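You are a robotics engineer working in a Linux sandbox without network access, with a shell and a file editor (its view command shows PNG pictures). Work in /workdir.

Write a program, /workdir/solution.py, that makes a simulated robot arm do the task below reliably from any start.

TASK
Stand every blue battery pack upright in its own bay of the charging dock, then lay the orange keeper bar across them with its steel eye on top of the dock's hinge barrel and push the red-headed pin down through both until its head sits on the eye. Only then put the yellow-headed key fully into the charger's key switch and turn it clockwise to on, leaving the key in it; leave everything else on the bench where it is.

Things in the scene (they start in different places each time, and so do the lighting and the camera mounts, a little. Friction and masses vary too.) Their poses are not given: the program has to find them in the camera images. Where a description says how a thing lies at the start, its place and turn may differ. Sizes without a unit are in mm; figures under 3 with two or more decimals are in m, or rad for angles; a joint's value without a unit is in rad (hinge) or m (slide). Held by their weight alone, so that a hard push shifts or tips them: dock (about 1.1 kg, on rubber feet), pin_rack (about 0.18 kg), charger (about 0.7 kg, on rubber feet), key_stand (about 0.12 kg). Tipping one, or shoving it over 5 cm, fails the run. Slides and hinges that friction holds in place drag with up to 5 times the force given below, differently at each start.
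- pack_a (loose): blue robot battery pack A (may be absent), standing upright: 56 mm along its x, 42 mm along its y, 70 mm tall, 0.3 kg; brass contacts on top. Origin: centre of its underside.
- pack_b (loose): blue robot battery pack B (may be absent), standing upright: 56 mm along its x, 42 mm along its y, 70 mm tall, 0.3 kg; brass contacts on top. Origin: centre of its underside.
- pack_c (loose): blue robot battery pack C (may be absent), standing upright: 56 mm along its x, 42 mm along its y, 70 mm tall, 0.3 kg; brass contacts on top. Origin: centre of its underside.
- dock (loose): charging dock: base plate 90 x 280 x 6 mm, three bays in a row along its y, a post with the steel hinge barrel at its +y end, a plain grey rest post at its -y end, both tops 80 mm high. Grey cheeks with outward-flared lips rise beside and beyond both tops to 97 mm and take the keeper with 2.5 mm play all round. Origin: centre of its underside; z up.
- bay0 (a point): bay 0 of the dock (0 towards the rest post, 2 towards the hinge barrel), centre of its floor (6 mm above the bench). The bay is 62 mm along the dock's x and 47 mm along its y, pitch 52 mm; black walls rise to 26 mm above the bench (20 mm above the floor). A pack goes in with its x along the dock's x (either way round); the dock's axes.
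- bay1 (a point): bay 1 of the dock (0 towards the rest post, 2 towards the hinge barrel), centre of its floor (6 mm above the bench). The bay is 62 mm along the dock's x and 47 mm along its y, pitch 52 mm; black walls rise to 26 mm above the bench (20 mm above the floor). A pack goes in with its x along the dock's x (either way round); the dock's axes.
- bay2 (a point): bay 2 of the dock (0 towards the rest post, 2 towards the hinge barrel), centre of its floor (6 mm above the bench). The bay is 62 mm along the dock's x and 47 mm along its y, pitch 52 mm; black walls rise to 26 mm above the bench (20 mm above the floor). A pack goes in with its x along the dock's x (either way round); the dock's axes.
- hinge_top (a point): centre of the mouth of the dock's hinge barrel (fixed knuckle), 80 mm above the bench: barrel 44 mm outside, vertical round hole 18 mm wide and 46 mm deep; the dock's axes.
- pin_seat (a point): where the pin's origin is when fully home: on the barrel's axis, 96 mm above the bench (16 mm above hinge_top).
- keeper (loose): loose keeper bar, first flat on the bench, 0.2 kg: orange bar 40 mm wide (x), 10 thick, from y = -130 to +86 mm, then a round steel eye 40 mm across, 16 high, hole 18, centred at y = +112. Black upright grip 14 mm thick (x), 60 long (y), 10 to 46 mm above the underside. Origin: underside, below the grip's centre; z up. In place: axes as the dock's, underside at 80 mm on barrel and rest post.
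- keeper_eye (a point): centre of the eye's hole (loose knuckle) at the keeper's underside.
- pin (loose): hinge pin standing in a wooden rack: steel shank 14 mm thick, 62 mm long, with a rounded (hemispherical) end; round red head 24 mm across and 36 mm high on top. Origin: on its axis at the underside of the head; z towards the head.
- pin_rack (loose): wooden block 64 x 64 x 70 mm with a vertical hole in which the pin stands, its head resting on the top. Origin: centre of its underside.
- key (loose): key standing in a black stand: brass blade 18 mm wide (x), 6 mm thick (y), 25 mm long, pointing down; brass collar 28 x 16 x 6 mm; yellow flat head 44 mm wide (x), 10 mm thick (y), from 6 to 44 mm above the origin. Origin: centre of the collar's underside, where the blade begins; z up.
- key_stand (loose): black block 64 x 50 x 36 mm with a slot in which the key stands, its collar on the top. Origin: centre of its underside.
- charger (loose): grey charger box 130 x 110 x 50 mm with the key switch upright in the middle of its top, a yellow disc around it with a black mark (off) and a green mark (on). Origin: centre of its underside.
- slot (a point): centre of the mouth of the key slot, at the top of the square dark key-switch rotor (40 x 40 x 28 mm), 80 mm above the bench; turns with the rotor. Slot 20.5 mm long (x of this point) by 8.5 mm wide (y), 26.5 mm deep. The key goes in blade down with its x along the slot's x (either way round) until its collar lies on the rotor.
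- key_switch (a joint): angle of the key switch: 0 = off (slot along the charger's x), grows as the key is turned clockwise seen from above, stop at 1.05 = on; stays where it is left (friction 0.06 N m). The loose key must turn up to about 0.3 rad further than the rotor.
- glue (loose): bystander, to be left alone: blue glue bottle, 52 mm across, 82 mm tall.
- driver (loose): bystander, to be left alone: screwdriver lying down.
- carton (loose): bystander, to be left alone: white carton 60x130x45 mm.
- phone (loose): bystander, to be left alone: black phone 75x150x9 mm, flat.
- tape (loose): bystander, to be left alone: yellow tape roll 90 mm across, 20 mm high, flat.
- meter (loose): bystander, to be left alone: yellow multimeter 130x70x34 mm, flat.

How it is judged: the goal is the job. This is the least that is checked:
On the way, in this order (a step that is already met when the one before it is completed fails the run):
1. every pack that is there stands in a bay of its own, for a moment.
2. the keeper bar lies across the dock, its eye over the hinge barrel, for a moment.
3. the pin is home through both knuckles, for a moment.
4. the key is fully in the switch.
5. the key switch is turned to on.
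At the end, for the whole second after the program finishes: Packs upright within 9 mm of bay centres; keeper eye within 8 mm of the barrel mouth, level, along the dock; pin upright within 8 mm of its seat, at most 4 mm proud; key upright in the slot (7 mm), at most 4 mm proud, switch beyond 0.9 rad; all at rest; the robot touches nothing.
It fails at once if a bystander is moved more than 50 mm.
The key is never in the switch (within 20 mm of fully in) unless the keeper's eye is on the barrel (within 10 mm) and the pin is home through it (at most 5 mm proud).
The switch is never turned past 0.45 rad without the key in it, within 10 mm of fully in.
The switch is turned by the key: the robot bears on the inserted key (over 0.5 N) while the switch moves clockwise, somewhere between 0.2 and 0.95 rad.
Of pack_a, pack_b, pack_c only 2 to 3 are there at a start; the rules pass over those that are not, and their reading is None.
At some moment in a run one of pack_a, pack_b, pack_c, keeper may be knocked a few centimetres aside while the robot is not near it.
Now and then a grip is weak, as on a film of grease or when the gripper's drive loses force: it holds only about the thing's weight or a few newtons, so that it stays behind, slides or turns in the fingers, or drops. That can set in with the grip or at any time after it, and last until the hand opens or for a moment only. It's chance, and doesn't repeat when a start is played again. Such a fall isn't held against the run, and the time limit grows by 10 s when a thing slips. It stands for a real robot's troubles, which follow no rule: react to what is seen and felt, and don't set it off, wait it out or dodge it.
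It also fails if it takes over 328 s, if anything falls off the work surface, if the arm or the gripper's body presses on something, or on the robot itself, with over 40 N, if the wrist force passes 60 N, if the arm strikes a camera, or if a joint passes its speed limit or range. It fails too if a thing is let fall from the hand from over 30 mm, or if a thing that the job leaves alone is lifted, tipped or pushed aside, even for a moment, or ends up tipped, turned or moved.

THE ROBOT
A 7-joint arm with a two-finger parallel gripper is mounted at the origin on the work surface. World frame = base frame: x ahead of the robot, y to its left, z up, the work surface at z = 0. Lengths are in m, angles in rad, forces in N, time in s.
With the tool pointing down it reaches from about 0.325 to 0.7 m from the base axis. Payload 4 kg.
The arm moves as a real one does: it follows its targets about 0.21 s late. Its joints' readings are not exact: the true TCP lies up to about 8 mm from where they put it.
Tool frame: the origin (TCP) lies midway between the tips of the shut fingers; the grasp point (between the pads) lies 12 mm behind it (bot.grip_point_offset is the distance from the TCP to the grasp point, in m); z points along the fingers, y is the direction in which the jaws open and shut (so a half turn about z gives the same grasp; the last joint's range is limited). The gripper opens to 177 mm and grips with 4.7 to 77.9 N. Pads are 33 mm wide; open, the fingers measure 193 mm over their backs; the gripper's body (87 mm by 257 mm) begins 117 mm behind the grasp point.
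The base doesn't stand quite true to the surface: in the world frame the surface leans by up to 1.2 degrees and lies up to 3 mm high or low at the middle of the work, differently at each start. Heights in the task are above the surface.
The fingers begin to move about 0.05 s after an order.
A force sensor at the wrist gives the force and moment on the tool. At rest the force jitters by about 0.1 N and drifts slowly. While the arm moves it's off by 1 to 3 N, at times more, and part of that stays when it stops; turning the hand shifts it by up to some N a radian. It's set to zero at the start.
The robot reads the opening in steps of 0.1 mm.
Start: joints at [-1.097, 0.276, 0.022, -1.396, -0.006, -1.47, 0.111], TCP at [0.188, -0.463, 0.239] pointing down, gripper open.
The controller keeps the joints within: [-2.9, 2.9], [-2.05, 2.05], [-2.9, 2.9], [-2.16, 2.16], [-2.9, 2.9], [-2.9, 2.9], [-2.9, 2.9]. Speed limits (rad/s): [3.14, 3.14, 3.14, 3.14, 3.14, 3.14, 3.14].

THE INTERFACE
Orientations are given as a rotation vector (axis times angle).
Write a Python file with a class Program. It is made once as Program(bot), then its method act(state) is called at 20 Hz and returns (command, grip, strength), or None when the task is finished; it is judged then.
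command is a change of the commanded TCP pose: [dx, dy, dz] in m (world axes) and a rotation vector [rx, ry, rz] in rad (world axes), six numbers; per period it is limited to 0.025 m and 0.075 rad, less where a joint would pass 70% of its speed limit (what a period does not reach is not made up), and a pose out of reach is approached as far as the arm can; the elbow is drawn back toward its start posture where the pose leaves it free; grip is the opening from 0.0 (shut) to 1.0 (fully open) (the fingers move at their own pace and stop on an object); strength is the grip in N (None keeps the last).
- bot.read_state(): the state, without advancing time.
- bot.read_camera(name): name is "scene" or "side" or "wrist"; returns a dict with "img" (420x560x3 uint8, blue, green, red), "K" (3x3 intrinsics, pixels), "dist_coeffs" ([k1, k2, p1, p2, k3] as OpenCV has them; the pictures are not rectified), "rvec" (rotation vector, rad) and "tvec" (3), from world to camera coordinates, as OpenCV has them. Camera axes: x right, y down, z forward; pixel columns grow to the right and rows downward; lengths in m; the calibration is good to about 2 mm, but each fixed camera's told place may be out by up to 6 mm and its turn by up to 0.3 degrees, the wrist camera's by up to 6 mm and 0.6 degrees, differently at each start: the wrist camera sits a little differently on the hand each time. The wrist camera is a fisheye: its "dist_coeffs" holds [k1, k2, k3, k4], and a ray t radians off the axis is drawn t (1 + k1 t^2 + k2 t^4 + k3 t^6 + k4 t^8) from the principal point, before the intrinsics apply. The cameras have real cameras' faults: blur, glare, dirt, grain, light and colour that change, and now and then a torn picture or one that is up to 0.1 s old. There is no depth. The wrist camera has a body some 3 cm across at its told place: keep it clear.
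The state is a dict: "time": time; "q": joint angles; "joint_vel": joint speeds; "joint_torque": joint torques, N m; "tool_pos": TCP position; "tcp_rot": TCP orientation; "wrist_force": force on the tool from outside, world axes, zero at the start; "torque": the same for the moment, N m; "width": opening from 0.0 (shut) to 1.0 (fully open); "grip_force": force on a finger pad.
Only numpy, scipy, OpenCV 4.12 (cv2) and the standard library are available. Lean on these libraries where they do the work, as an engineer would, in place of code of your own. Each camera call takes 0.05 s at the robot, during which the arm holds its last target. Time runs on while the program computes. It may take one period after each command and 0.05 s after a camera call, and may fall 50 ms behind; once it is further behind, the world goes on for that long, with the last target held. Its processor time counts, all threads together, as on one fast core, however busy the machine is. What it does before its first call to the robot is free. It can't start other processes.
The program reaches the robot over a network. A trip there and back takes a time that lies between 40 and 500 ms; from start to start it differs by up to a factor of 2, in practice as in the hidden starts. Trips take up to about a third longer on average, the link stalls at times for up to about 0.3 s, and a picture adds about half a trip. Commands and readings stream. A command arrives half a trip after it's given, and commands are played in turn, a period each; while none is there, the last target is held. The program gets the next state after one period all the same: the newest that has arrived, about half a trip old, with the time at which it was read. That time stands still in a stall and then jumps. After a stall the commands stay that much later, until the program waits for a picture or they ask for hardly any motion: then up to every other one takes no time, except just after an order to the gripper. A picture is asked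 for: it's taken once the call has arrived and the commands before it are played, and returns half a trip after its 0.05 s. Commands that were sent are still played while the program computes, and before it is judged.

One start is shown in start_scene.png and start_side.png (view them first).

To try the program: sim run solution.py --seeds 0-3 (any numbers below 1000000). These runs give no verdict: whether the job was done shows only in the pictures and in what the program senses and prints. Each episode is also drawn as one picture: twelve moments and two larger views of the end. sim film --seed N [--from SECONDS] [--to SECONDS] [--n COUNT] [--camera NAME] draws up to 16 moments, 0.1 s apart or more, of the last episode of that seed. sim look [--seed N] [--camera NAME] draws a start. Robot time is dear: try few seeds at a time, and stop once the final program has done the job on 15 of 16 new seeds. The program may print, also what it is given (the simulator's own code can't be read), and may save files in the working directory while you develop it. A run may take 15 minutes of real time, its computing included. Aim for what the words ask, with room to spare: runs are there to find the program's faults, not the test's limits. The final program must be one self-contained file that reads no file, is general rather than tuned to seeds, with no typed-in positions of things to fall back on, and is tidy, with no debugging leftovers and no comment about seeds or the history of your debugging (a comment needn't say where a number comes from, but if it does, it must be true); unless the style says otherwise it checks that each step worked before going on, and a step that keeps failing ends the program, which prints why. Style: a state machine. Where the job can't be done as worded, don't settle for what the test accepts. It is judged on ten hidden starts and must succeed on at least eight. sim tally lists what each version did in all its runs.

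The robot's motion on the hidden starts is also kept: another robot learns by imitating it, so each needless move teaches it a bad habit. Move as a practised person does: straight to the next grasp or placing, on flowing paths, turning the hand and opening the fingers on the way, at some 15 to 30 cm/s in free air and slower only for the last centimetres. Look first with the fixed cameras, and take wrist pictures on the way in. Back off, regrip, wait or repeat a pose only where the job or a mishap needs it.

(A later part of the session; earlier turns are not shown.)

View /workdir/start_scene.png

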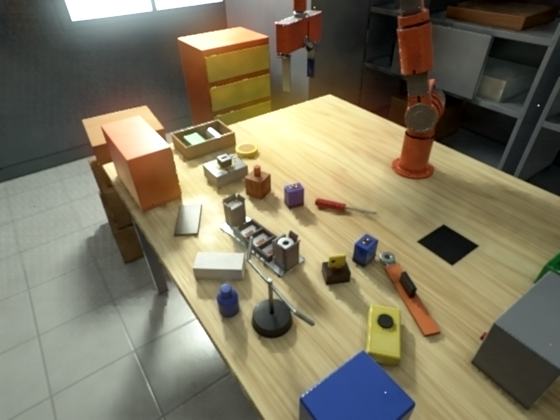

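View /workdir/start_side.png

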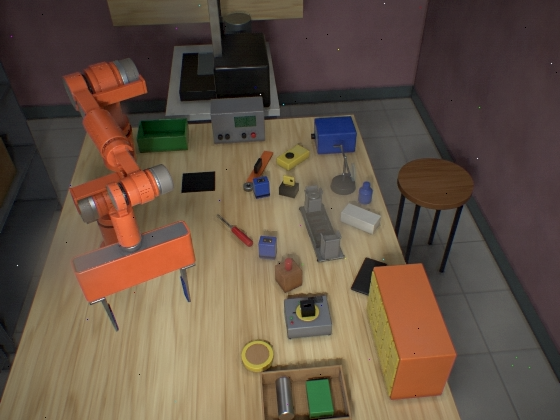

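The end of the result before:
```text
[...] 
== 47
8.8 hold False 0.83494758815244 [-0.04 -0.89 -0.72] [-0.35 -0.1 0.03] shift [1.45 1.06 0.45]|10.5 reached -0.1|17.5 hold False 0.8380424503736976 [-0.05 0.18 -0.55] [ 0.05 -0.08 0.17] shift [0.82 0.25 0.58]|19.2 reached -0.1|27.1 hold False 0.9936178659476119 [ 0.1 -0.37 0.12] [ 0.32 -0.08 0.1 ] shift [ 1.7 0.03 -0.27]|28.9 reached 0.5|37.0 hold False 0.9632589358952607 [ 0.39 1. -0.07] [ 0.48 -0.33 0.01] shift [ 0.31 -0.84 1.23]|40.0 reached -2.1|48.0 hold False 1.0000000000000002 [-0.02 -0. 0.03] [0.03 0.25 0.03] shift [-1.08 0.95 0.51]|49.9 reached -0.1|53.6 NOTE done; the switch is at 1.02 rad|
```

```bash
cd /workdir/dev; export OPENBLAS_NUM_THREADS=1; cat > ends.py <<'E'
from lib import *
ims=[]
for s in sys.argv[1:]:
    f=max(glob.glob('/workdir/pics/film_*_%s.png'%s),key=lambda f:int(f.split('_')[1])); im=cv2.imread(f)[675:]
    w=cv2.resize(im[90:290,200:420],None,fx=2,fy=2,interpolation=cv2.INTER_CUBIC); sd=cv2.resize(im[160:360,840:1080],None,fx=2,fy=2,interpolation=cv2.INTER_CUBIC)
    o=np.hstack([w,sd]); cv2.putText(o,s,(5,25),0,.9,(255,0,0),2); ims.append(o)
while len(ims)%2: ims.append(ims[0]*0)
cv2.imwrite('v.png',np.vstack([np.hstack(ims[i:i+2]) for i in range(0,len(ims),2)]))
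E
python3 ends.py 40 41 42 43 44 45 46 47
cat > mot.py <<'E'
from lib import *
import matplotlib; matplotlib.use('Agg'); import matplotlib.pyplot as plt
d=pickle.load(open('runs/r%s.pkl'%sys.argv[1],'rb')); L=d['log']
t=np.array([l['time'] for l in L]); k=np.r_[True,np.diff(t)>0]; L=[l for l,kk in zip(L,k) if kk]; t=t[k]; p=np.array([l['tool_pos'] for l in L])
f,a=plt.subplots(5,1,figsize=(20,14)); v=np.linalg.norm(np.diff(p,axis=0),axis=1)/np.diff(t)
a[0].plot(t[1:],v); a[1].plot(t,p[:,2]); a[1].plot(t,[l['width']*.177 for l in L]); a[2].plot(t,[l['wrist_force'] for l in L]); a[3].plot(t,[l['q'][6] for l in L]); a[3].plot(t,[l['torque'][2] for l in L]); a[4].plot(p[:,1],p[:,2]); a[4].axis('equal')
for x in a: x.grid()
plt.tight_layout(); plt.savefig('v1.png',dpi=90)
E
python3 mot.py 42; python3 sig.py 42 62 65.2 2; sim tally | tail -4
```

View /workdir/dev/v.png

```text
62.01 inser [ 482.7 -229.1   92.4] err [0.1 0.0 5.1] yaw 0.144 0.143 F [-0.9  0.3 -0.8] Mz 0.005 w 9.9 g 15.0
62.11 inser [ 482.7 -229.2   90.6] err [0.2 0.0 3.3] yaw 0.144 0.143 F [-0.6  0.8  4.5] Mz 0.009 w 9.9 g 15.0
62.21 turn [ 482.7 -229.2   90.5] err [ 0.2  0.1 -0.0] yaw 0.144 0.143 F [-1.3  1.3 10.7] Mz 0.009 w 9.9 g 15.0
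62.32 turn [ 482.8 -229.3   90.4] err [ 0.2 -0.1 -0.1] yaw 0.144 0.136 F [-1.7  1.9 13.8] Mz 0.015 w 9.9 g 15.0
62.41 turn [ 482.9 -229.4   90.4] err [ 0.3 -0.2 -0.1] yaw 0.144 0.112 F [-2.0  2.1 15.0] Mz 0.018 w 9.9 g 15.0
62.51 turn [ 483.0 -229.5   90.4] err [ 0.4 -0.3 -0.1] yaw 0.144 0.061 F [-2.1  2.1 15.6] Mz 0.014 w 9.8 g 45.0
62.62 turn [ 482.9 -229.5   90.4] err [ 0.4 -0.3 -0.1] yaw 0.143 -0.013 F [-1.5  2.0 15.4] Mz 0.023 w 9.8 g 45.0
62.72 turn [ 482.9 -229.5   90.4] err [ 0.3 -0.3 -0.1] yaw 0.138 -0.098 F [-0.3  1.1 14.1] Mz 0.029 w 9.8 g 45.0
62.81 turn [ 482.9 -229.5   90.4] err [ 0.3 -0.3 -0.1] yaw 0.123 -0.186 F [-0.7  0.9 12.5] Mz 0.019 w 9.8 g 45.0
62.92 turn [ 482.7 -229.6   90.5] err [ 0.1 -0.3  0.0] yaw 0.085 -0.274 F [-0.2  2.0  7.5] Mz 0.031 w 9.8 g 45.0
63.01 turn [ 482.4 -229.2   90.5] err [-0.2  0.1  0.0] yaw 0.034 -0.362 F [-0.5  1.6  7.2] Mz 0.020 w 9.8 g 45.0
63.11 turn [ 482.1 -228.8   90.5] err [-0.5  0.4  0.0] yaw -0.037 -0.450 F [-0.5  2.7  7.2] Mz 0.194 w 9.8 g 45.0
63.21 turn [ 482.1 -228.7   90.5] err [-0.6  0.6  0.0] yaw -0.116 -0.538 F [-0.9  2.1  7.1] Mz 0.261 w 9.8 g 45.0
63.31 turn [ 482.1 -228.6   90.5] err [-0.6  0.7  0.0] yaw -0.201 -0.626 F [0.3 2.3 7.4] Mz 0.284 w 9.8 g 45.0
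63.41 turn [ 482.1 -228.4   90.5] err [-0.5  0.8  0.0] yaw -0.288 -0.714 F [-0.6  2.7  7.9] Mz 0.272 w 9.8 g 45.0
63.52 turn [ 482.2 -228.3   90.5] err [-0.5  0.9  0.0] yaw -0.383 -0.802 F [-0.5  2.7  7.9] Mz 0.270 w 9.8 g 45.0
63.62 turn [ 482.2 -228.2   90.5] err [-0.5  1.0  0.0] yaw -0.470 -0.889 F [0.1 2.8 7.3] Mz 0.278 w 9.8 g 45.0
63.72 turn [ 482.3 -228.1   90.5] err [-0.4  1.1  0.0] yaw -0.558 -0.970 F [-0.3  3.2  7.5] Mz 0.279 w 9.8 g 45.0
63.81 turn [ 482.3 -228.0   90.5] err [-0.4  1.2  0.0] yaw -0.638 -1.033 F [0.3 2.5 8.0] Mz 0.271 w 9.8 g 45.0
63.91 turn [ 482.4 -227.9   90.5] err [-0.3  1.3  0.0] yaw -0.726 -1.071 F [0.6 2.9 8.2] Mz 0.272 w 9.8 g 45.0
64.01 turn [ 482.5 -227.8   90.5] err [-0.3  1.4  0.0] yaw -0.814 -1.085 F [1.2 3.3 8.0] Mz 0.276 w 9.8 g 45.0
64.12 turn [ 482.6 -227.7   90.5] err [-0.2  1.4  0.0] yaw -0.903 -1.087 F [1.0 3.4 7.7] Mz 0.265 w 9.8 g 45.0
64.22 turn [ 482.6 -227.7   90.4] err [-0.1  1.5  0.0] yaw -0.973 -1.087 F [1.1 3.2 7.9] Mz 0.257 w 9.8 g 45.0
64.31 turn [ 482.7 -227.6   90.4] err [-0.0  1.5  0.0] yaw -1.021 -1.087 F [1.1 3.1 7.2] Mz 0.263 w 9.8 g 45.0
64.41 turn [ 482.7 -227.6   90.4] err [-0.0  1.6  0.0] yaw -1.053 -1.087 F [1.5 2.7 8.1] Mz 0.275 w 9.8 g 45.0
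64.51 relea [ 482.8 -227.6   90.4] err [ 0.0  1.6 -0.0] yaw -1.071 -1.087 F [0.5 2.7 9.4] Mz 0.276 w 9.8 g 45.0
64.61 relea [ 482.8 -227.6   90.3] err [ 0.1  1.5 -0.1] yaw -1.079 -1.087 F [-0.7  3.7 14.5] Mz 0.271 w 9.8 g 45.0
64.72 finis [ 482.9 -227.6   90.3] err [ 0.2  1.5 -0.3] yaw -1.082 -1.087 F [-1.8  4.2 14.9] Mz 0.277 w 9.8 g 45.0
65.19 finis [ 482.7 -229.2   89.9] err [ 0.0 -0.0 -4.8] yaw -1.087 -1.087 F [ 0.2  0.2 -0.3] Mz 0.021 w 26.0 g 0.0
version 7, dev/run.py: 4 runs, on seeds 30-33; peak wrist force 60 N, highest fall 47 mm, largest shift of a thing to be left alone 31 mm
version 8, dev/run.py: 4 runs, on seeds 34-37; peak wrist force 35 N, highest fall 101 mm, largest shift of a thing to be left alone 5 mm
version 9, dev/run.py: 8 runs, on seeds 40-47; peak wrist force 24 N, highest fall 0 mm, largest shift of a thing to be left alone 2 mm
The program as it stands hasn't run.
Traceback (most recent call last):
  File "/workdir/dev/mot.py", line 2, in <module>
    import matplotlib; matplotlib.use('Agg'); import matplotlib.pyplot as plt
    ^^^^^^^^^^^^^^^^^
ModuleNotFoundError: No module named 'matplotlib'
```

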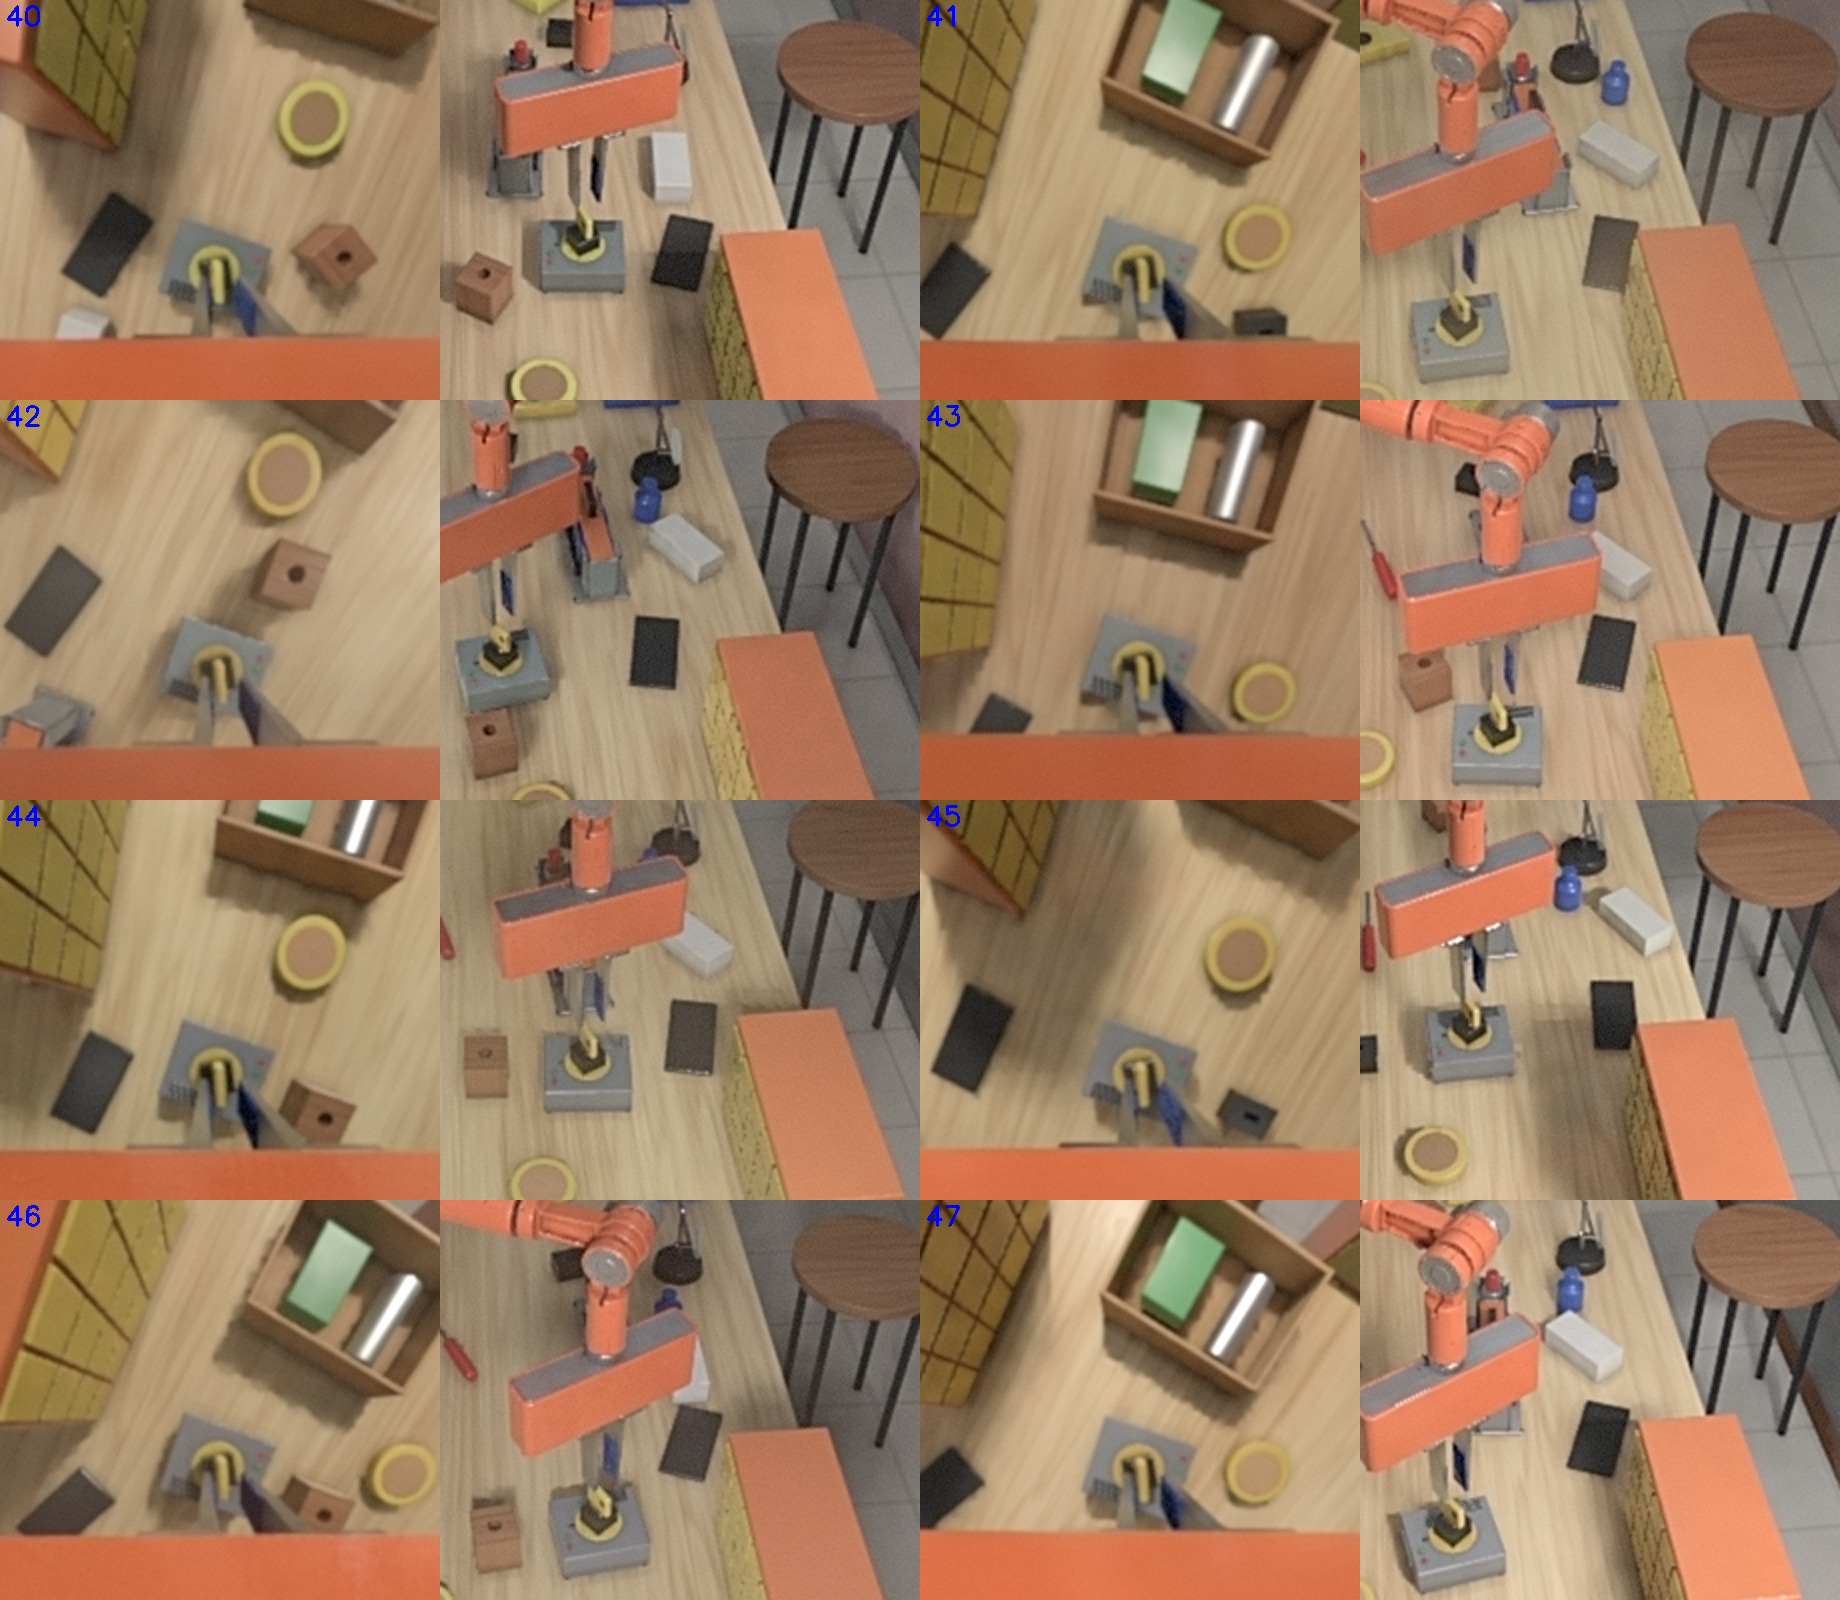

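```bash
cd /workdir/dev; export OPENBLAS_NUM_THREADS=1; cat > mot.py <<'E'
from lib import *
d=pickle.load(open('runs/r%s.pkl'%sys.argv[1],'rb')); L=d['log']
t=np.array([l['time'] for l in L]); k=np.r_[True,np.diff(t)>0]; L=[l for l,kk in zip(L,k) if kk]; t=t[k]; p=np.array([l['tool_pos'] for l in L])
v=np.linalg.norm(np.diff(p,axis=0),axis=1)/np.diff(t)
def pl(x,ys,lo,hi,h=220,name=''):
    im=np.full((h,1900,3),255,np.uint8)
    for y,c in zip(ys,[(200,0,0),(0,140,0),(0,0,220)]): cv2.polylines(im,[np.int32(np.c_[(x-x.min())/np.ptp(x)*1899,(hi-np.array(y))/(hi-lo)*(h-1)])],False,c,1,cv2.LINE_AA)
    cv2.putText(im,'%s %g..%g'%(name,lo,hi),(5,15),0,.5,(0,0,0)); im[-1]=0; return im
rows=[pl(t[1:],[v],0,.4,name='speed'),pl(t,[p[:,2],[l['width']*.177 for l in L]],0,.26,name='z,width'),pl(t,np.array([l['wrist_force'] for l in L]).T,-10,30,name='F'),pl(t,[[l['q'][6] for l in L]],-3,3,150,'q7'),pl(p[:,1],[p[:,2]],0,.26,500,'y-z')]
for s in range(0,int(t[-1]),5): cv2.putText(rows[0],str(s),(int((s-t[0])/np.ptp(t)*1899),35),0,.5,(0,0,0))
cv2.imwrite('v1.png',np.vstack(rows))
E
python3 mot.py 42; python3 - <<'E'
from lib import *
for s in range(40,48):
    L=pickle.load(open('runs/r%d.pkl'%s,'rb'))['log']
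    m=[l['torque'][2] for l in L[[l['where'] for l in L].index('turn'):]]
    print(s,'Mz median %.2f max %.2f'%(np.median(m[15:45]),max(m)),[(round(l['time'],1),l['kind'],round(l['grip_force'])) for l in L if l['where'] in('carry','align') and l['cmd'] and l['grip_force']<.65*l['cmd'][2]])
E
```

View /workdir/dev/v1.png

```text
40 Mz median 0.14 max 0.16 [(36.7, 'pin', 12), (36.8, 'pin', 11), (36.8, 'pin', 11), (36.9, 'pin', 11), (36.9, 'pin', 11), (37.0, 'pin', 11), (37.0, 'pin', 11), (37.1, 'pin', 11), (37.1, 'pin', 11), (37.2, 'pin', 11), (37.2, 'pin', 11)]
41 Mz median 0.20 max 0.20 []
42 Mz median 0.27 max 0.28 [(34.0, 'keeper', 22)]
43 Mz median 0.33 max 0.35 []
44 Mz median 0.15 max 0.19 []
45 Mz median 0.25 max 0.28 []
46 Mz median 0.19 max 0.20 [(44.8, 'key', 13), (44.8, 'key', 12), (44.9, 'key', 12), (44.9, 'key', 12), (45.0, 'key', 12), (45.0, 'key', 12)]
47 Mz median 0.31 max 0.35 []
```

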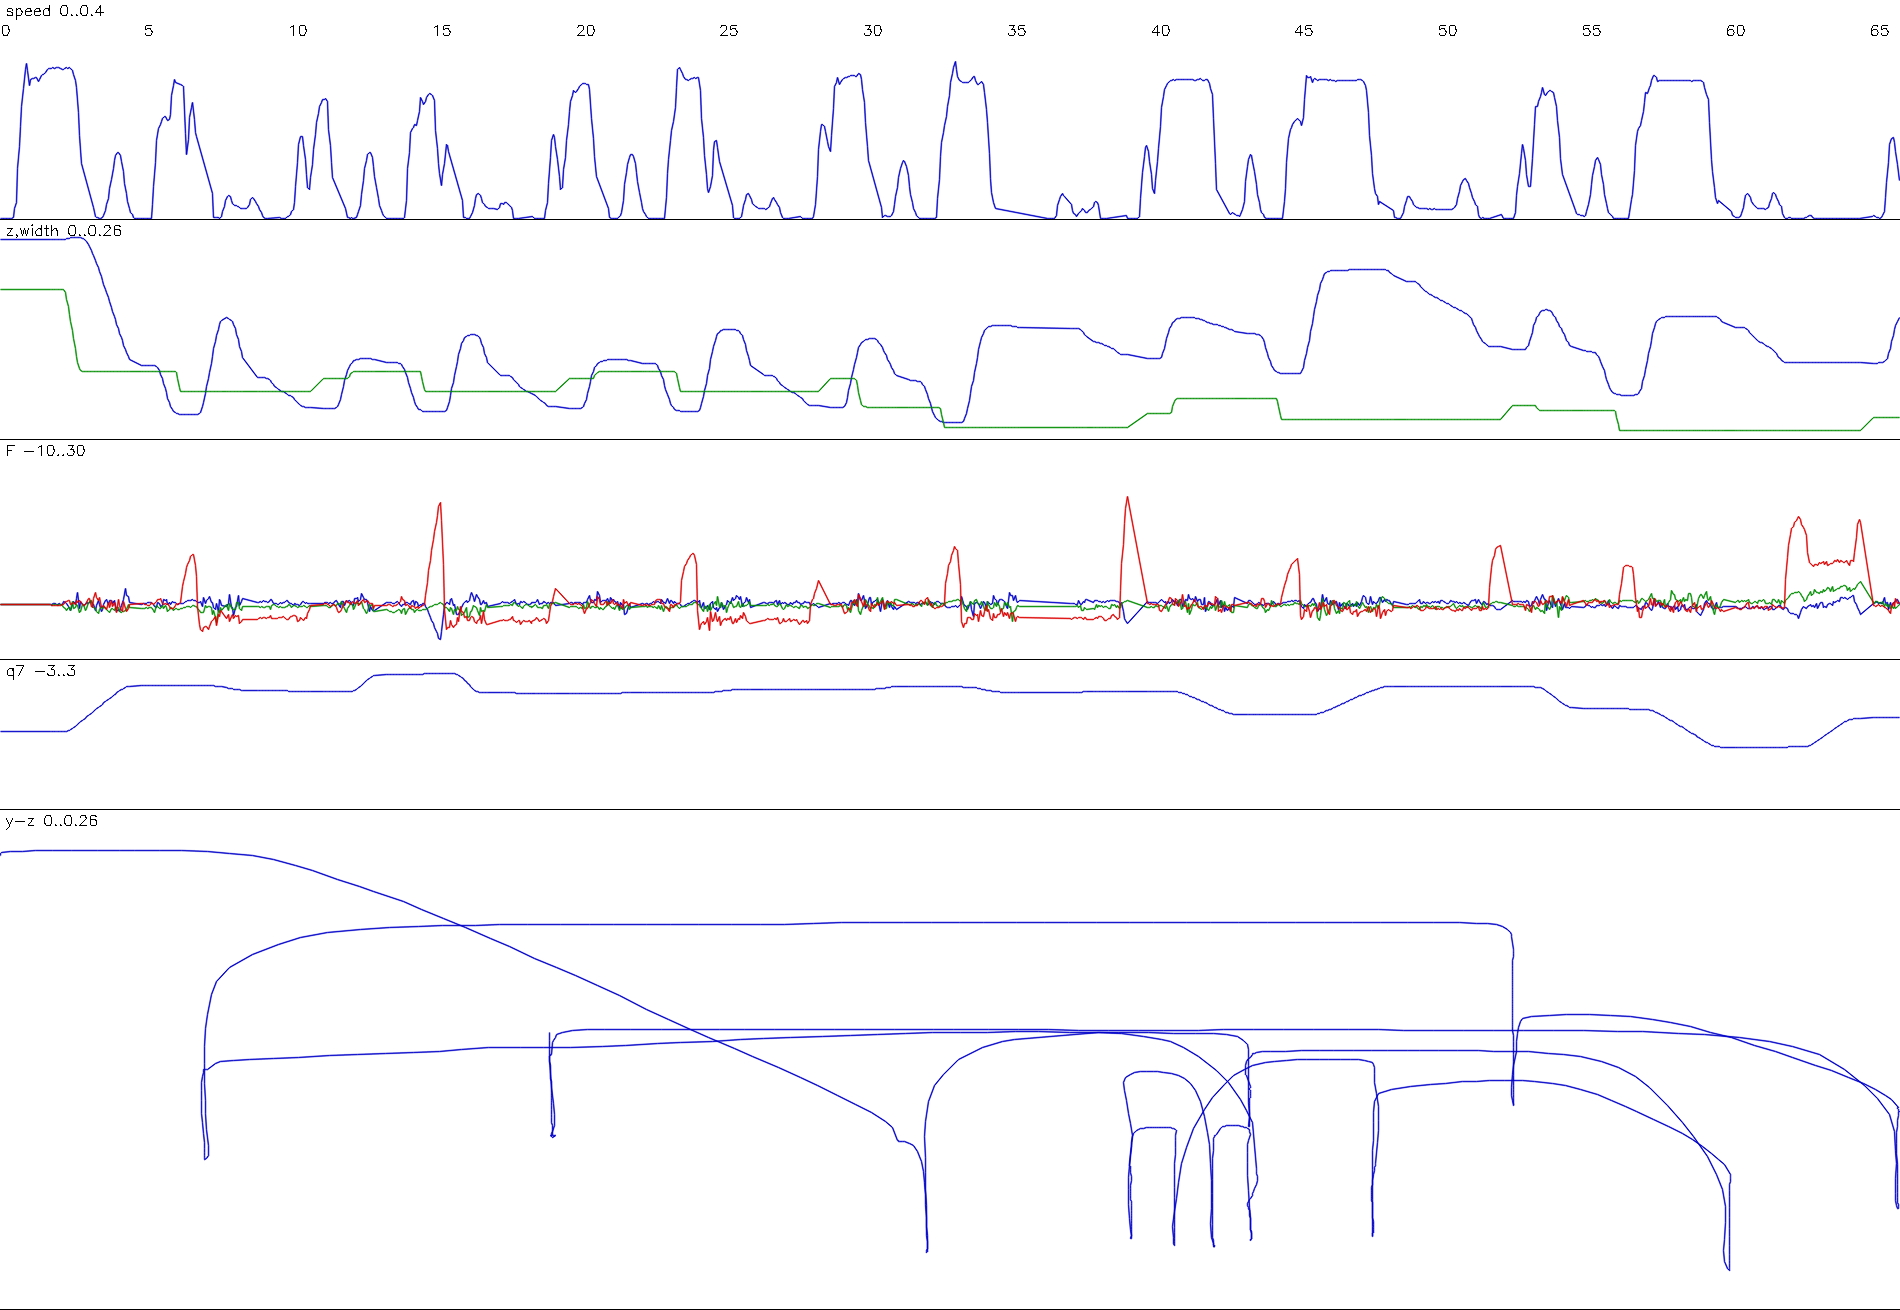

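```bash
cd /workdir/dev; export OPENBLAS_NUM_THREADS=1; python3 - <<'E'
from ed import sub
sub('p6_arm.py','self.was_weak |= weak\n','self.was_weak |= self.weak_for > 1\n','        self.was_weak = False\n\n    def sense','        self.doubtful = False           # the load may have shifted since it was taken\n\n    def sense','was_weak','doubtful')
sub('p7_job.py','            self.arm.was_weak = False\n','','was_weak','doubtful','yield from arm.wait(2)\n        yield from arm.close','yield from arm.wait(4)\n        yield from arm.close',
'(0.3, 5, 0.3)))\n','(0.3, 5, 0.3)), 4)\n',
'''        can_turn = thing.kind == "key" and self.seated and self.grip.usual and self.hand_lean(arm.aim) < 8 * DEG
        return self.turn if can_turn else self.release
''','''        sound = self.grip.usual and self.hand_lean(arm.aim) < 8 * DEG and not arm.doubtful
        return self.turn if thing.kind == "key" and self.seated and sound else self.release
''')
E
cat > t5.py <<'E'
exec(open('replay.py').read().split("if __name__")[0])
import io,contextlib
f0=World.fit; out=[]
def ff(s,pic,t,T,doubt,tries=1):
    r=f0(s,pic,t,T,doubt,tries)
    if tries==4: out.append('%s %.2f z%.1f r%.1f%s'%(t.kind,r.quality,r.twist[2]/MM,np.linalg.norm(r.twist[3:])/DEG,'' if r.quality>.55 and abs(r.twist[2])<.0075 and np.linalg.norm(r.twist[3:])<3.5*DEG else ' !!!'))
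    return r
World.fit=ff
for s in sys.argv[1:]:
    with contextlib.redirect_stdout(io.StringIO()): b,p=play(s)
    print(s,' | '.join(out)); out.clear()
E
for s in "40 41" "42 43" "44 45" "46 47"; do python3 t5.py $s & done; wait
```

```text
46 pack 0.83 z0.6 r1.0 | pack 0.93 z-4.1 r5.6 !!!
47 pack 0.90 z-4.3 r1.4 | pack 0.92 z-2.6 r2.8 | keeper 0.99 z0.6 r0.6 | pin 0.93 z-0.6 r0.9 | key 0.91 z-0.1 r1.1
44 pack 0.97 z-0.0 r1.0 | pack 0.87 z-0.7 r2.3 | keeper 0.96 z0.2 r0.8 | pin 0.81 z-3.0 r1.5 | key 0.88 z0.4 r0.8
45 pack 0.82 z0.5 r0.4 | pack 0.86 z-0.2 r0.9 | pack 0.78 z0.3 r0.2 | keeper 0.92 z4.9 r2.3 | pin 0.80 z-1.1 r0.9 | key 0.71 z0.3 r1.3
40 pack 0.93 z-2.3 r0.8 | pack 0.88 z-1.2 r0.4 | keeper 0.97 z1.1 r1.3 | pin 0.93 z-2.5 r0.5 | key 0.96 z-0.7 r0.5
41 pack 0.93 z0.1 r1.2 | pack 0.90 z0.4 r2.3 | pack 0.97 z-2.9 r1.0 | keeper 0.94 z1.6 r0.6 | pin 0.87 z-1.9 r0.1 | key 0.62 z-0.9 r2.1
42 pack 0.95 z3.6 r0.8 | pack 0.97 z0.7 r0.7 | pack 0.93 z0.8 r0.4 | keeper 0.98 z-0.9 r1.3 | pin 0.94 z-1.4 r0.1 | key 0.96 z1.5 r1.9
43 pack 0.91 z-3.4 r1.3 | pack 0.91 z-1.7 r0.5 | keeper 0.94 z-0.7 r0.6 | pin 0.97 z-2.9 r0.1 | key 1.00 z-4.3 r5.4 !!!
```

```bash
cd /workdir/dev; export OPENBLAS_NUM_THREADS=1; python3 - <<'E'
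from ed import sub
sub('p1_geom.py','from collections import','''"""Loads the battery packs into the dock, pins the keeper over them and turns the charger on with its key.

Seeing: every thing has a model made of convex parts. Colours propose where a thing stands, and the model's edges
are fitted to the picture there. One Kalman filter holds the things' poses together with the errors of the cameras
and the joints. The fixed cameras find everything at the start; the wrist camera refines it on the way in.

Moving: free moves are arcs over the known things. A load is lowered with an eye on the wrist force.

The job itself is the state machine in Program, at the end of the file. Lengths are in m, except in the models.
"""
from collections import''')
sub('p3_view.py','self.pixels, self.normal = at, normal','self.normal = normal')
sub('p4_world.py','        return self.measure(picture, self.hand, 0.5, len','        self.measure(picture, self.hand, 0.5, len')
sub('p5_find.py','''            self.layers[colour, height, views] = np.pad(total / np.maximum(sum(clear[v] for v in views), 1), self.BORDER)
''','''            count = np.maximum(sum(clear[v] for v in views), 1)
            self.layers[colour, height, views] = np.pad(total / count, self.BORDER)
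''')
sub('p7_job.py','''        pictures = [self.photograph("side"), self.photograph("scene")]
        finder = Finder(self.world, pictures)
        for kind in ("charger", "dock", "keeper", "rack", "stand"):
            finder.slack = (20 if kind == "charger" else 12 if kind == "dock" else 7) * MM
            score, T = finder.best(LOOKS[kind], 6)
            if score < 0.35:
                raise Failure(f"the {kind} is not to be seen")
            self.admit(LOOKS[kind], T, finder)
        self.find_packs(finder, 0.2)
        if not self.packs:
            raise Failure("no pack is to be seen")
''','''        missing = ["charger", "dock", "keeper", "rack", "stand"]
        for _ in range(3):
            pictures = [self.photograph("side"), self.photograph("scene")]
            finder = Finder(self.world, pictures)
            for thing in self.world.things:
                finder.exclude(thing)
            for kind in list(missing):
                # Each thing that is found brings the two cameras into better agreement.
                finder.slack = {"charger": 20, "dock": 12}.get(kind, 7) * MM
                score, T = finder.best(LOOKS[kind], 6)
                if score > 0.35:
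                    self.admit(LOOKS[kind], T, finder)
                    missing.remove(kind)
            self.find_packs(finder, 0.2)
            if not missing and len(self.packs) >= 2:
                break
        if missing or not self.packs:
            raise Failure(f"no {missing[0] if missing else 'pack'} is to be seen")
''',
'''            if score > max(0.5, bottle_score + 0.07):
''','''            if score > max(0.5, bottle_score + 0.07) and len(self.packs) < 3:
''',
'''        steady = fit and fit.quality > 0.55 and abs(fit.twist[2]) < 7.5 * MM and np.linalg.norm(fit.twist[3:]) < 3.5 * DEG
        if not steady or self.arm.doubtful:
''','''        steady = fit and abs(fit.twist[2]) < 7.5 * MM and np.linalg.norm(fit.twist[3:]) < 6.5 * DEG
        if not steady or fit.quality < 0.55 or self.arm.doubtful:
''',
'Returns whether it has slipped, or None if it is not there."""','Returns whether it has slipped."""',
'''            if score > max(score_as_held + 0.03, 0.35) and (np.linalg.norm(slip[:3, 3]) > 3 * MM or lean(slip) > 3 * DEG):
''','''            marked = np.linalg.norm(slip[:3, 3]) > 3 * MM or lean(slip) > 3 * DEG
            if marked and score > max(score_as_held + 0.03, 0.35):
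''',
'''        if thing.kind == "pin" and self.seat.frame is keeper.parent and keeper.quality is not None and keeper.quality < 0.3:
''','''        keeper_gone = keeper.quality is not None and keeper.quality < 0.3
        if thing.kind == "pin" and self.seat.frame is keeper.parent and keeper_gone:
''',
'''            self.seat = scene.homes[thing]._replace(pose=scene.homes[thing].pose @ pose(
                turn=Z * heading(inverse(scene.homes[thing].frame.pose) @ thing.pose)))
''','''            rack, home = scene.homes[thing]
            self.seat = Seat(rack, pose(home[:3, 3], Z * heading(inverse(rack.pose) @ thing.pose)))
''',
'''            self.seat = min(self.places_for(held), key=lambda seat: np.abs(seat.frame.pose @ seat.pose - thing.pose).sum())
''','''            self.seat = min(self.places_for(held),
                            key=lambda seat: np.abs(seat.frame.pose @ seat.pose - thing.pose).sum())
''',
'        self.debug("reached", height / MM)\n','',
'\n    def debug(self, *a): pass\n','',
'''        angle = SWITCH_ON + KEY_PLAY + 0.04 - wrap(heading(rotor.parent.pose) - hand_yaw(start) - 0.6, np.pi) - 0.6
        arm.strength = TURNING_GRIP
        yield from arm.follow([axis @ pose(turn=-Z * angle * u) @ inverse(axis) @ start for u in eased(angle / 0.9, 12)])
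''','''        half = SWITCH_ON / 2
        so_far = half + wrap(heading(rotor.parent.pose) - hand_yaw(start) - half, np.pi)
        rest = SWITCH_ON + KEY_PLAY - so_far
        arm.strength = TURNING_GRIP
        yield from arm.follow([axis @ pose(turn=-Z * rest * u) @ inverse(axis) @ start for u in eased(rest / 0.9, 12)])
''',
'KEY_PLAY = 0.14             # the key turns this far','KEY_PLAY = 0.19             # the key turns about this far',
'''"""How far the thing's coloured part reaches in between the fingers."""''','''"""How far the thing reaches in between the fingers."""''')
sub('tail.py',"    def debug(s,k,v): s.out(k,round(v,1))\n","")
sub('viz.py',"\ndef overlay","""
_E0=Edges.__init__
def overlay""")
E
cat > viz.py <<'E'

def overlay(w,p,f=3,things=None):
    im=cv2.resize(p.image,None,fx=f,fy=f,interpolation=cv2.INTER_CUBIC)
    cam=p.camera.pose
    for t in (things or w.things+[w.hand]):
        P,_=t.shape.visible_edges(apply(inverse(t.pose),cam[:3,3]),2000); P=apply(t.pose,P); P=P[~w.hidden(cam[:3,3],P,[t])]
        U=p.project(apply(inverse(cam),P))
        for u in U[p.contains(U)]: cv2.circle(im,tuple(np.int32(np.round((u*f+(f-1)/2)*8))),5,(0,255,0),-1,shift=3)
    return im
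E
cat p[1-9]_*.py > ../solution.py; cp ../solution.py core.py; awk 'length>120{print FILENAME": "FNR}' ../solution.py; python3 -m pyflakes ../solution.py 2>&1 | head; python3 - <<'E'
import re,collections
s=open('/workdir/solution.py').read()
c=collections.Counter(re.findall(r'[A-Za-z_]\w+',s))
for n in set(re.findall(r'def (\w+)|^([A-Z_]+) =|self\.(\w+) =',s,re.M)):
    n=''.join(n)
    if c[n]<2: print('unused',n)
E
python3 surv.py; sed -n '/^class Program/,$p' ../solution.py
```

```text
../solution.py:1374:23: local variable 'key' is assigned to but never used
unused act
unused P
n 72 time 1.761089731166667 5.569562069000003 0.10102357499999925 hinge 0.6424731 hand [np.float64(0.93), np.float64(0.94), np.float64(0.94), np.float64(0.94), np.float64(0.95)]
[] [(18, np.float64(0.45)), (23, np.float64(0.49))]
class Program:
    """A state machine. Each state is a generator that yields commands and returns the next state.

    survey -> choose -> approach -> grasp -> carry -> align -> insert [-> turn] -> release -> choose ... -> finish,
    with regrip and search for mishaps.
    """

    def __init__(self, bot):
        self.world = World()
        self.arm = Arm(self.world)
        self.scene = Scene(bot, self.world, self.arm)
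        self.thing = self.grip = self.seat = self.taken_from = self.taken_at = None
        self.seated = False
        self.attempts = Counter()
        self.searches = Counter()       # looks for each thing since it was last in the hand
        self.machine = self.run()

    def act(self, state):
        self.arm.sense(state)
        return next(self.machine, None)

    def run(self):
        state = self.survey
        try:
            while state:
                if state != self.choose:
                    self.attempts[state, self.thing] += 1
                if self.attempts[state, self.thing] > ATTEMPTS:
                    raise Failure(f"the step '{state.__name__}' keeps failing for the {self.thing.kind}")
                state = yield from state()
        except Failure as failure:
            print("Giving up:", failure)

    def note(self, text):
        print(f"{self.arm.state['time']:5.1f} s: {text}")

    # ---- planning

    @property
    def handling(self):
        return HANDLING[self.thing.kind]

    def raised(self, T, height):
        return pose(self.world.bench.pose[:3, 2] * height) @ T

    def hand_lean(self, T):
        return np.pi - lean(inverse(self.world.bench.pose) @ T)

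    def places_for(self, grip):
        """Where the thing can go in this grip: its seats or, for a pack held askew, a spot to stand it on first."""
        seats = self.scene.seats(self.thing)
        if self.thing.kind != "pack":
            return seats
        if grip.usual and lean(grip.pose) > np.pi - 20 * DEG:
            return seats[2:4] if len(seats) == 6 else seats     # the middle bay is the roomiest to start with
        return [Seat(self.world.bench, pose(self.scene.homes[pack].pose[:3, 3], Z * turn))
                for pack in self.scene.packs for turn in np.arange(0, 360, 30) * DEG]

    def plans(self, cramped):
        """Yields (cost, grip, seat) for each way to move the thing that leaves room for the hand."""
        thing, bench = self.thing, self.world.bench
        terrain = Terrain(self.world, [thing], 0 if cramped else 4 * MM)
        for grip in grips(thing.kind, lean(inverse(bench.pose) @ thing.pose) < 8 * DEG, cramped):
            hand = underside(grip.opening + (2 if cramped else -8) * MM)
            at = thing.pose @ grip.pose
            lift = max(2 * MM - terrain.gap(apply(at, hand)), 0)
            if self.hand_lean(at) > STEEPEST_HAND or lift > 17 * MM:
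                continue
            at = self.raised(at, lift)
            grip = grip._replace(pose=inverse(thing.pose) @ at)
            for seat in self.places_for(grip):
                place = seat.frame.pose @ seat.pose
                to = place @ grip.pose
                leans = np.array([self.hand_lean(at), self.hand_lean(to)])
                angles = [wrist_angle(at), wrist_angle(to), wrist_angle(to) + 1.3 * (thing.kind == "key")]
                strain = max(np.abs(angles).max() + 0.5 * leans.max() - WRIST_RANGE, 0)
                cost = 100 * strain + 200 * lift + leans @ (4, 6) + 0.1 * abs(angles[1]) + 10 * (not grip.usual)
                cost += 30 * leans[0] * max(np.linalg.norm(wrist_point(at)[:2]) - 0.6, 0)
                cost += 50 * (not in_reach(at) or not in_reach(self.raised(to, self.handling.rims[0] + 16 * MM)))
                if seat.frame is bench or leans[1] > 10 * DEG:
                    cost += 10 + 100 * (terrain.gap(apply(to, hand)) < 0)
                if seat.frame is bench:
                    cost += 100 * (terrain.gap(apply(place, thing.shape.points)) < -4 * MM)
                for a, b in ((self.arm.aim, at), (at, to)):
                    turning = abs(hand_turn(a, b)) / TURN_RATE
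                    cost += max(np.linalg.norm((a - b)[:2, 3]) / SPEED, turning) + 0.3 * turning
                yield cost, grip, seat

    def plan(self):
        """Chooses the grip and the seat that need the least moving. Returns whether there is any."""
        plans = list(self.plans(cramped=False)) or list(self.plans(cramped=True))
        if plans:
            _, self.grip, self.seat = min(plans, key=first)
        else:
            self.note(f"the {self.thing.kind} seems to lie so that the hand cannot take it")
        return bool(plans)

    def destination(self):
        """The hand pose that puts the held thing on its seat."""
        return self.seat.frame.pose @ self.seat.pose @ inverse(self.thing.local)

    def above_seat(self):
        return self.raised(self.destination(), self.handling.rims[0] + 16 * MM)

    def reach_in(self):
        """How far the thing reaches in between the fingers."""
        return -apply(inverse(self.grip.pose), self.thing.shape.corners)[:, 2].min()

    def move_empty(self, goal, opening):
        """Moves on an arc to the goal, setting the fingers once they are clear of everything."""
        arm, terrain = self.arm, Terrain(self.world)
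        hand = np.vstack([underside(width) for width in np.linspace(arm.width, opening, 3)])
        path = plan_arc(arm.aim, goal, terrain, hand, 14 * MM)
        clear = next((i for i, T in enumerate(path) if terrain.gap(apply(T, hand)) > 5 * MM), len(path))
        yield from arm.follow(path, None, opening, min(clear + 3, len(path) - 3))
        yield from arm.wait(4)

    # ---- states

    def survey(self):
        self.scene.survey()
        self.arm.take_stock()
        yield self.arm.step()
        return self.choose

    def choose(self):
        """Picks the first thing, in the job's order, that is not in its place."""
        scene = self.scene
        packs = sorted(scene.packs, key=lambda pack: np.linalg.norm((pack.pose - self.arm.aim)[:2, 3]))
        things = packs + [scene.parts[kind] for kind in ("keeper", "pin", "key")]
        self.thing = next((thing for thing in things if not scene.is_placed(thing)), things[-1])
        yield from ()
        return self.finish if scene.is_placed(self.thing) and scene.switch_angle > SWITCH_ON - 0.08 else self.approach

    def approach(self):
        """Goes to just short of the thing and makes sure of where it is."""
        scene, thing = self.scene, self.thing
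        if not self.plan():
            return self.search
        planned = thing.pose @ self.grip.pose
        yield from self.move_empty(planned @ pose(-Z * (self.reach_in() + 20 * MM)), self.grip.opening)
        picture = scene.look()
        holder_seen = thing.parent is not self.world.bench and (thing.parent.quality or 0) > 0.6
        if (thing.quality or 0) < (0.4 if holder_seen else 0.55):
            self.note(f"the {thing.kind} is not where it was")
            return self.search
        if thing.kind == "pack" and len(scene.packs) < 3:
            scene.look_for_another_pack(picture)
        off = inverse(planned) @ thing.pose @ self.grip.pose
        if np.linalg.norm(off[:2, 3]) > 8 * MM or abs(heading(off)) > 8 * DEG or self.hand_lean(planned) > 8 * DEG:
            if not self.plan():
                return self.search
            off = inverse(planned) @ thing.pose @ self.grip.pose
        return self.approach if np.linalg.norm(off[:2, 3]) > 45 * MM or abs(heading(off)) > 35 * DEG else self.grasp

    def grasp(self):
        """Takes the thing and checks that the fingers stop at its width and grip firmly."""
        arm, thing, grip = self.arm, self.thing, self.grip
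        goal = thing.pose @ grip.pose
        arm.opening = grip.opening
        off = inverse(goal) @ arm.aim
        room = 12 * MM if abs(off[1, 3]) > 4 * MM or abs(heading(off)) > 5 * DEG else 30 * MM
        speed = 0.14 if self.hand_lean(goal) < 8 * DEG else 0.04
        if not (yield from arm.glide(goal, speed, room, arm.pushes(12))):
            self.note(f"the fingers struck something on the way to the {thing.kind}")
            yield from arm.glide(goal @ pose(-Z * (self.reach_in() + 20 * MM)), 0.1)
            return self.search
        yield from arm.wait(4)
        yield from arm.close(self.handling.strength)
        missed = abs(arm.width - grip.width) > 3 * MM
        if missed or arm.state["grip_force"] < 0.65 * arm.strength:
            self.note(f"the grip on the {thing.kind} is not sound")
            yield from arm.open(max(arm.width + 10 * MM, grip.opening))
            return self.search if missed else self.approach
        arm.held, self.searches[thing] = arm.width, 0
        if self.scene.is_placed(thing):
            return self.turn
        # The jaws centre the thing and square it up; along the pads it stays where it stood.
        local = inverse(grip.pose)
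        local[[0, 2], 3] += (inverse(arm.pose) @ goal)[[0, 2], 3]
        self.taken_from, self.taken_at = Seat(thing.parent, thing.local), arm.aim
        self.world.reset(thing, self.world.hand, local, turned(spread((0.7, 0.3, 0.7), (0.3, 0.7, 0.3)), local))
        return self.carry

    def carry(self):
        """Brings the thing to just above its seat, minding the grip."""
        arm, thing = self.arm, self.thing
        outline = np.vstack([underside(arm.width), apply(thing.local, thing.shape.points[:200])])
        path = plan_arc(arm.aim, self.above_seat(), Terrain(self.world, [thing]), outline, self.handling.headroom)
        struck = arm.pushes(22)

        def near_pickup(T, distance):
            return np.linalg.norm((T - self.taken_at)[:2, 3]) < distance

        if (yield from arm.follow(path, lambda: struck() or (arm.weak_for > 2 and near_pickup(arm.aim, 4 * MM)))):
            return self.align
        if not arm.dropped:
            return self.regrip if near_pickup(arm.aim, 25 * MM) else self.align
        self.note(f"the {thing.kind} slipped out of the fingers")
        if near_pickup(arm.pose, 15 * MM):
            self.let_go_at(self.taken_from)
            return self.approach
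        return self.search

    def let_go_at(self, seat):
        self.arm.held = None
        self.world.reset(self.thing, *seat, turned(spread((3, 3, 0.5), (0.5, 0.5, 4)), seat.pose))

    def regrip(self):
        """The grip failed at the lift: sets the thing down again to take it afresh."""
        arm = self.arm
        self.note(f"the grip on the {self.thing.kind} gave way; setting it down")
        arm.strength = GENTLE_GRIP
        yield from arm.lower(self.taken_at, [5 * MM], 4, 0, CREEP)
        yield from arm.open(self.grip.opening)
        self.let_go_at(self.taken_from)
        return self.approach

    def align(self):
        """Sees the seat from close by, and how the thing sits in the fingers."""
        arm, scene, thing = self.arm, self.scene, self.thing
        yield from arm.wait(4)
        picture = scene.look([thing])
        witnesses = [self.seat.frame, self.seat.frame.parent]
        if self.seat.frame is not self.world.bench and max(frame.quality or 0 for frame in witnesses) < 0.5:
            picture = scene.look([thing])
        if arm.dropped:
            self.note(f"the {thing.kind} slipped out of the fingers")
            return self.search
        keeper = scene.parts["keeper"]
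        keeper_gone = keeper.quality is not None and keeper.quality < 0.3
        if thing.kind == "pin" and self.seat.frame is keeper.parent and keeper_gone:
            self.note("the keeper has left its place; taking the pin back")
            self.world.reset(keeper, self.world.bench, inverse(self.world.bench.pose) @ keeper.pose, spread(5, 4))
            rack, home = scene.homes[thing]
            self.seat = Seat(rack, pose(home[:3, 3], Z * heading(inverse(rack.pose) @ thing.pose)))
            return self.carry
        if scene.check_hold(thing, picture):
            self.note(f"the {thing.kind} has shifted in the fingers")
            held = self.grip._replace(pose=inverse(thing.local))
            self.seat = min(self.places_for(held),
                            key=lambda seat: np.abs(seat.frame.pose @ seat.pose - thing.pose).sum())
            if self.hand_lean(self.destination()) > STEEPEST_HAND + 5 * DEG:
                raise Failure(f"the {thing.kind} has turned in the fingers further than the hand can lean")
        off = inverse(arm.aim) @ self.above_seat()
        if np.linalg.norm(off[:3, 3]) > 12 * MM or np.linalg.norm(rotvec(off[:3, :3])) > 8 * DEG:
            return self.carry
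        return self.insert

    def insert(self):
        """Lowers the thing into place, backing off if it catches on a rim."""
        arm, thing, handling = self.arm, self.thing, self.handling
        retry = self.attempts[self.insert, thing] - 1
        nudge = rot(Z * 2.4 * retry) @ X * 1.2 * MM * np.sqrt(max(retry - 1, 0))
        on_bench = self.seat.frame is self.world.bench
        arm.strength = GENTLE_GRIP
        height = yield from arm.lower(pose(nudge) @ self.destination(), [6 * MM] if on_bench else handling.rims,
                                      handling.limit, handling.overtravel)
        if arm.dropped:
            self.note(f"the {thing.kind} slipped out of the fingers")
            return self.search
        if height > handling.rims[-1] - 6 * MM and not on_bench:
            self.note(f"the {thing.kind} caught {height / MM:.0f} mm above its seat")
            yield from arm.follow([self.raised(arm.aim, 14 * MM * u) for u in eased(0.2)])
            arm.strength, arm.doubtful = handling.strength, True
            return self.align
        self.seated = height < 4 * MM
        self.scene.put_on(thing, self.seat)
        sound = self.grip.usual and self.hand_lean(arm.aim) < 8 * DEG and not arm.doubtful
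        return self.turn if thing.kind == "key" and self.seated and sound else self.release

    def turn(self):
        """Turns the key clockwise about the rotor's axis until the switch is at its stop."""
        arm, rotor = self.arm, self.scene.parts["rotor"]
        axis, start = rotor.pose, arm.aim
        half = SWITCH_ON / 2
        so_far = half + wrap(heading(rotor.parent.pose) - hand_yaw(start) - half, np.pi)
        rest = SWITCH_ON + KEY_PLAY - so_far
        arm.strength = TURNING_GRIP
        yield from arm.follow([axis @ pose(turn=-Z * rest * u) @ inverse(axis) @ start for u in eased(rest / 0.9, 12)])
        yield from arm.wait(6)
        self.seated = True
        self.scene.put_on(self.thing, Seat(rotor, pose(turn=-Z * KEY_PLAY)))
        return self.release

    def release(self):
        """Lets go and checks that the thing is on its seat."""
        arm, scene, thing = self.arm, self.scene, self.thing
        yield from arm.open(max(arm.width, self.grip.width) + 16 * MM)
        if thing.kind == "key":
            picture = scene.look([thing, scene.parts["rotor"]])
            scene.read_switch(picture)
        else:
            picture = scene.look([thing])
        if (self.world.measure(picture, thing) or 0) < 0.5 or not self.seated:
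            return self.search
        self.note(f"the {thing.kind} is " + ("in place" if scene.is_placed(thing) else "set down"))
        return self.choose

    def search(self):
        """Finds out where the thing has got to: from where the hand is at first, then from other sides."""
        arm, scene, thing, bench = self.arm, self.scene, self.thing, self.world.bench
        if thing.parent is self.world.hand:
            below = inverse(bench.pose) @ arm.pose @ thing.local
            self.let_go_at(Seat(bench, pose(np.r_[below[:2, 3], 0], Z * heading(below))))
            arm.opening = self.grip.opening
            yield from arm.wait(12)
        while self.searches[thing] <= len(VIEWPOINTS):
            number = self.searches[thing]
            self.searches[thing] += 1
            if number:
                side, bearing = VIEWPOINTS[number - 1], np.arctan2(thing.pose[1, 3], thing.pose[0, 3])
                distance = np.clip(np.linalg.norm(thing.pose[:2, 3]) - 0.12, 0.34, 0.55)
                spot = rot(Z * (bearing + 0.25 * side)) @ (distance, 0, 0.2)
                yield from self.move_empty(pose(spot, Z * (bearing - 0.8 * side)) @ pose(turn=X * np.pi), 0.12)
            if scene.find_again(thing, scene.look([thing]), 0.15 + 0.08 * number, 0.45 if number else CONVINCING):
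                self.note(f"the {thing.kind} is " + ("in place" if scene.is_placed(thing) else "found again"))
                return self.choose
        if thing.kind == "pack" and len(scene.packs) == 3 and not self.attempts[self.grasp, thing]:
            self.note("what looked like a third pack is none")
            scene.packs.remove(thing)
            self.world.things.remove(thing)
            return self.choose
        raise Failure(f"the {thing.kind} is nowhere to be found where the hand could take it")

    def finish(self):
        """Draws the hand clear of the key."""
        yield from self.arm.glide(self.raised(self.arm.aim, 60 * MM), CLIMB)
        yield from self.arm.wait(6)
        self.note(f"done; the switch is at {self.scene.switch_angle:.2f} rad")
```

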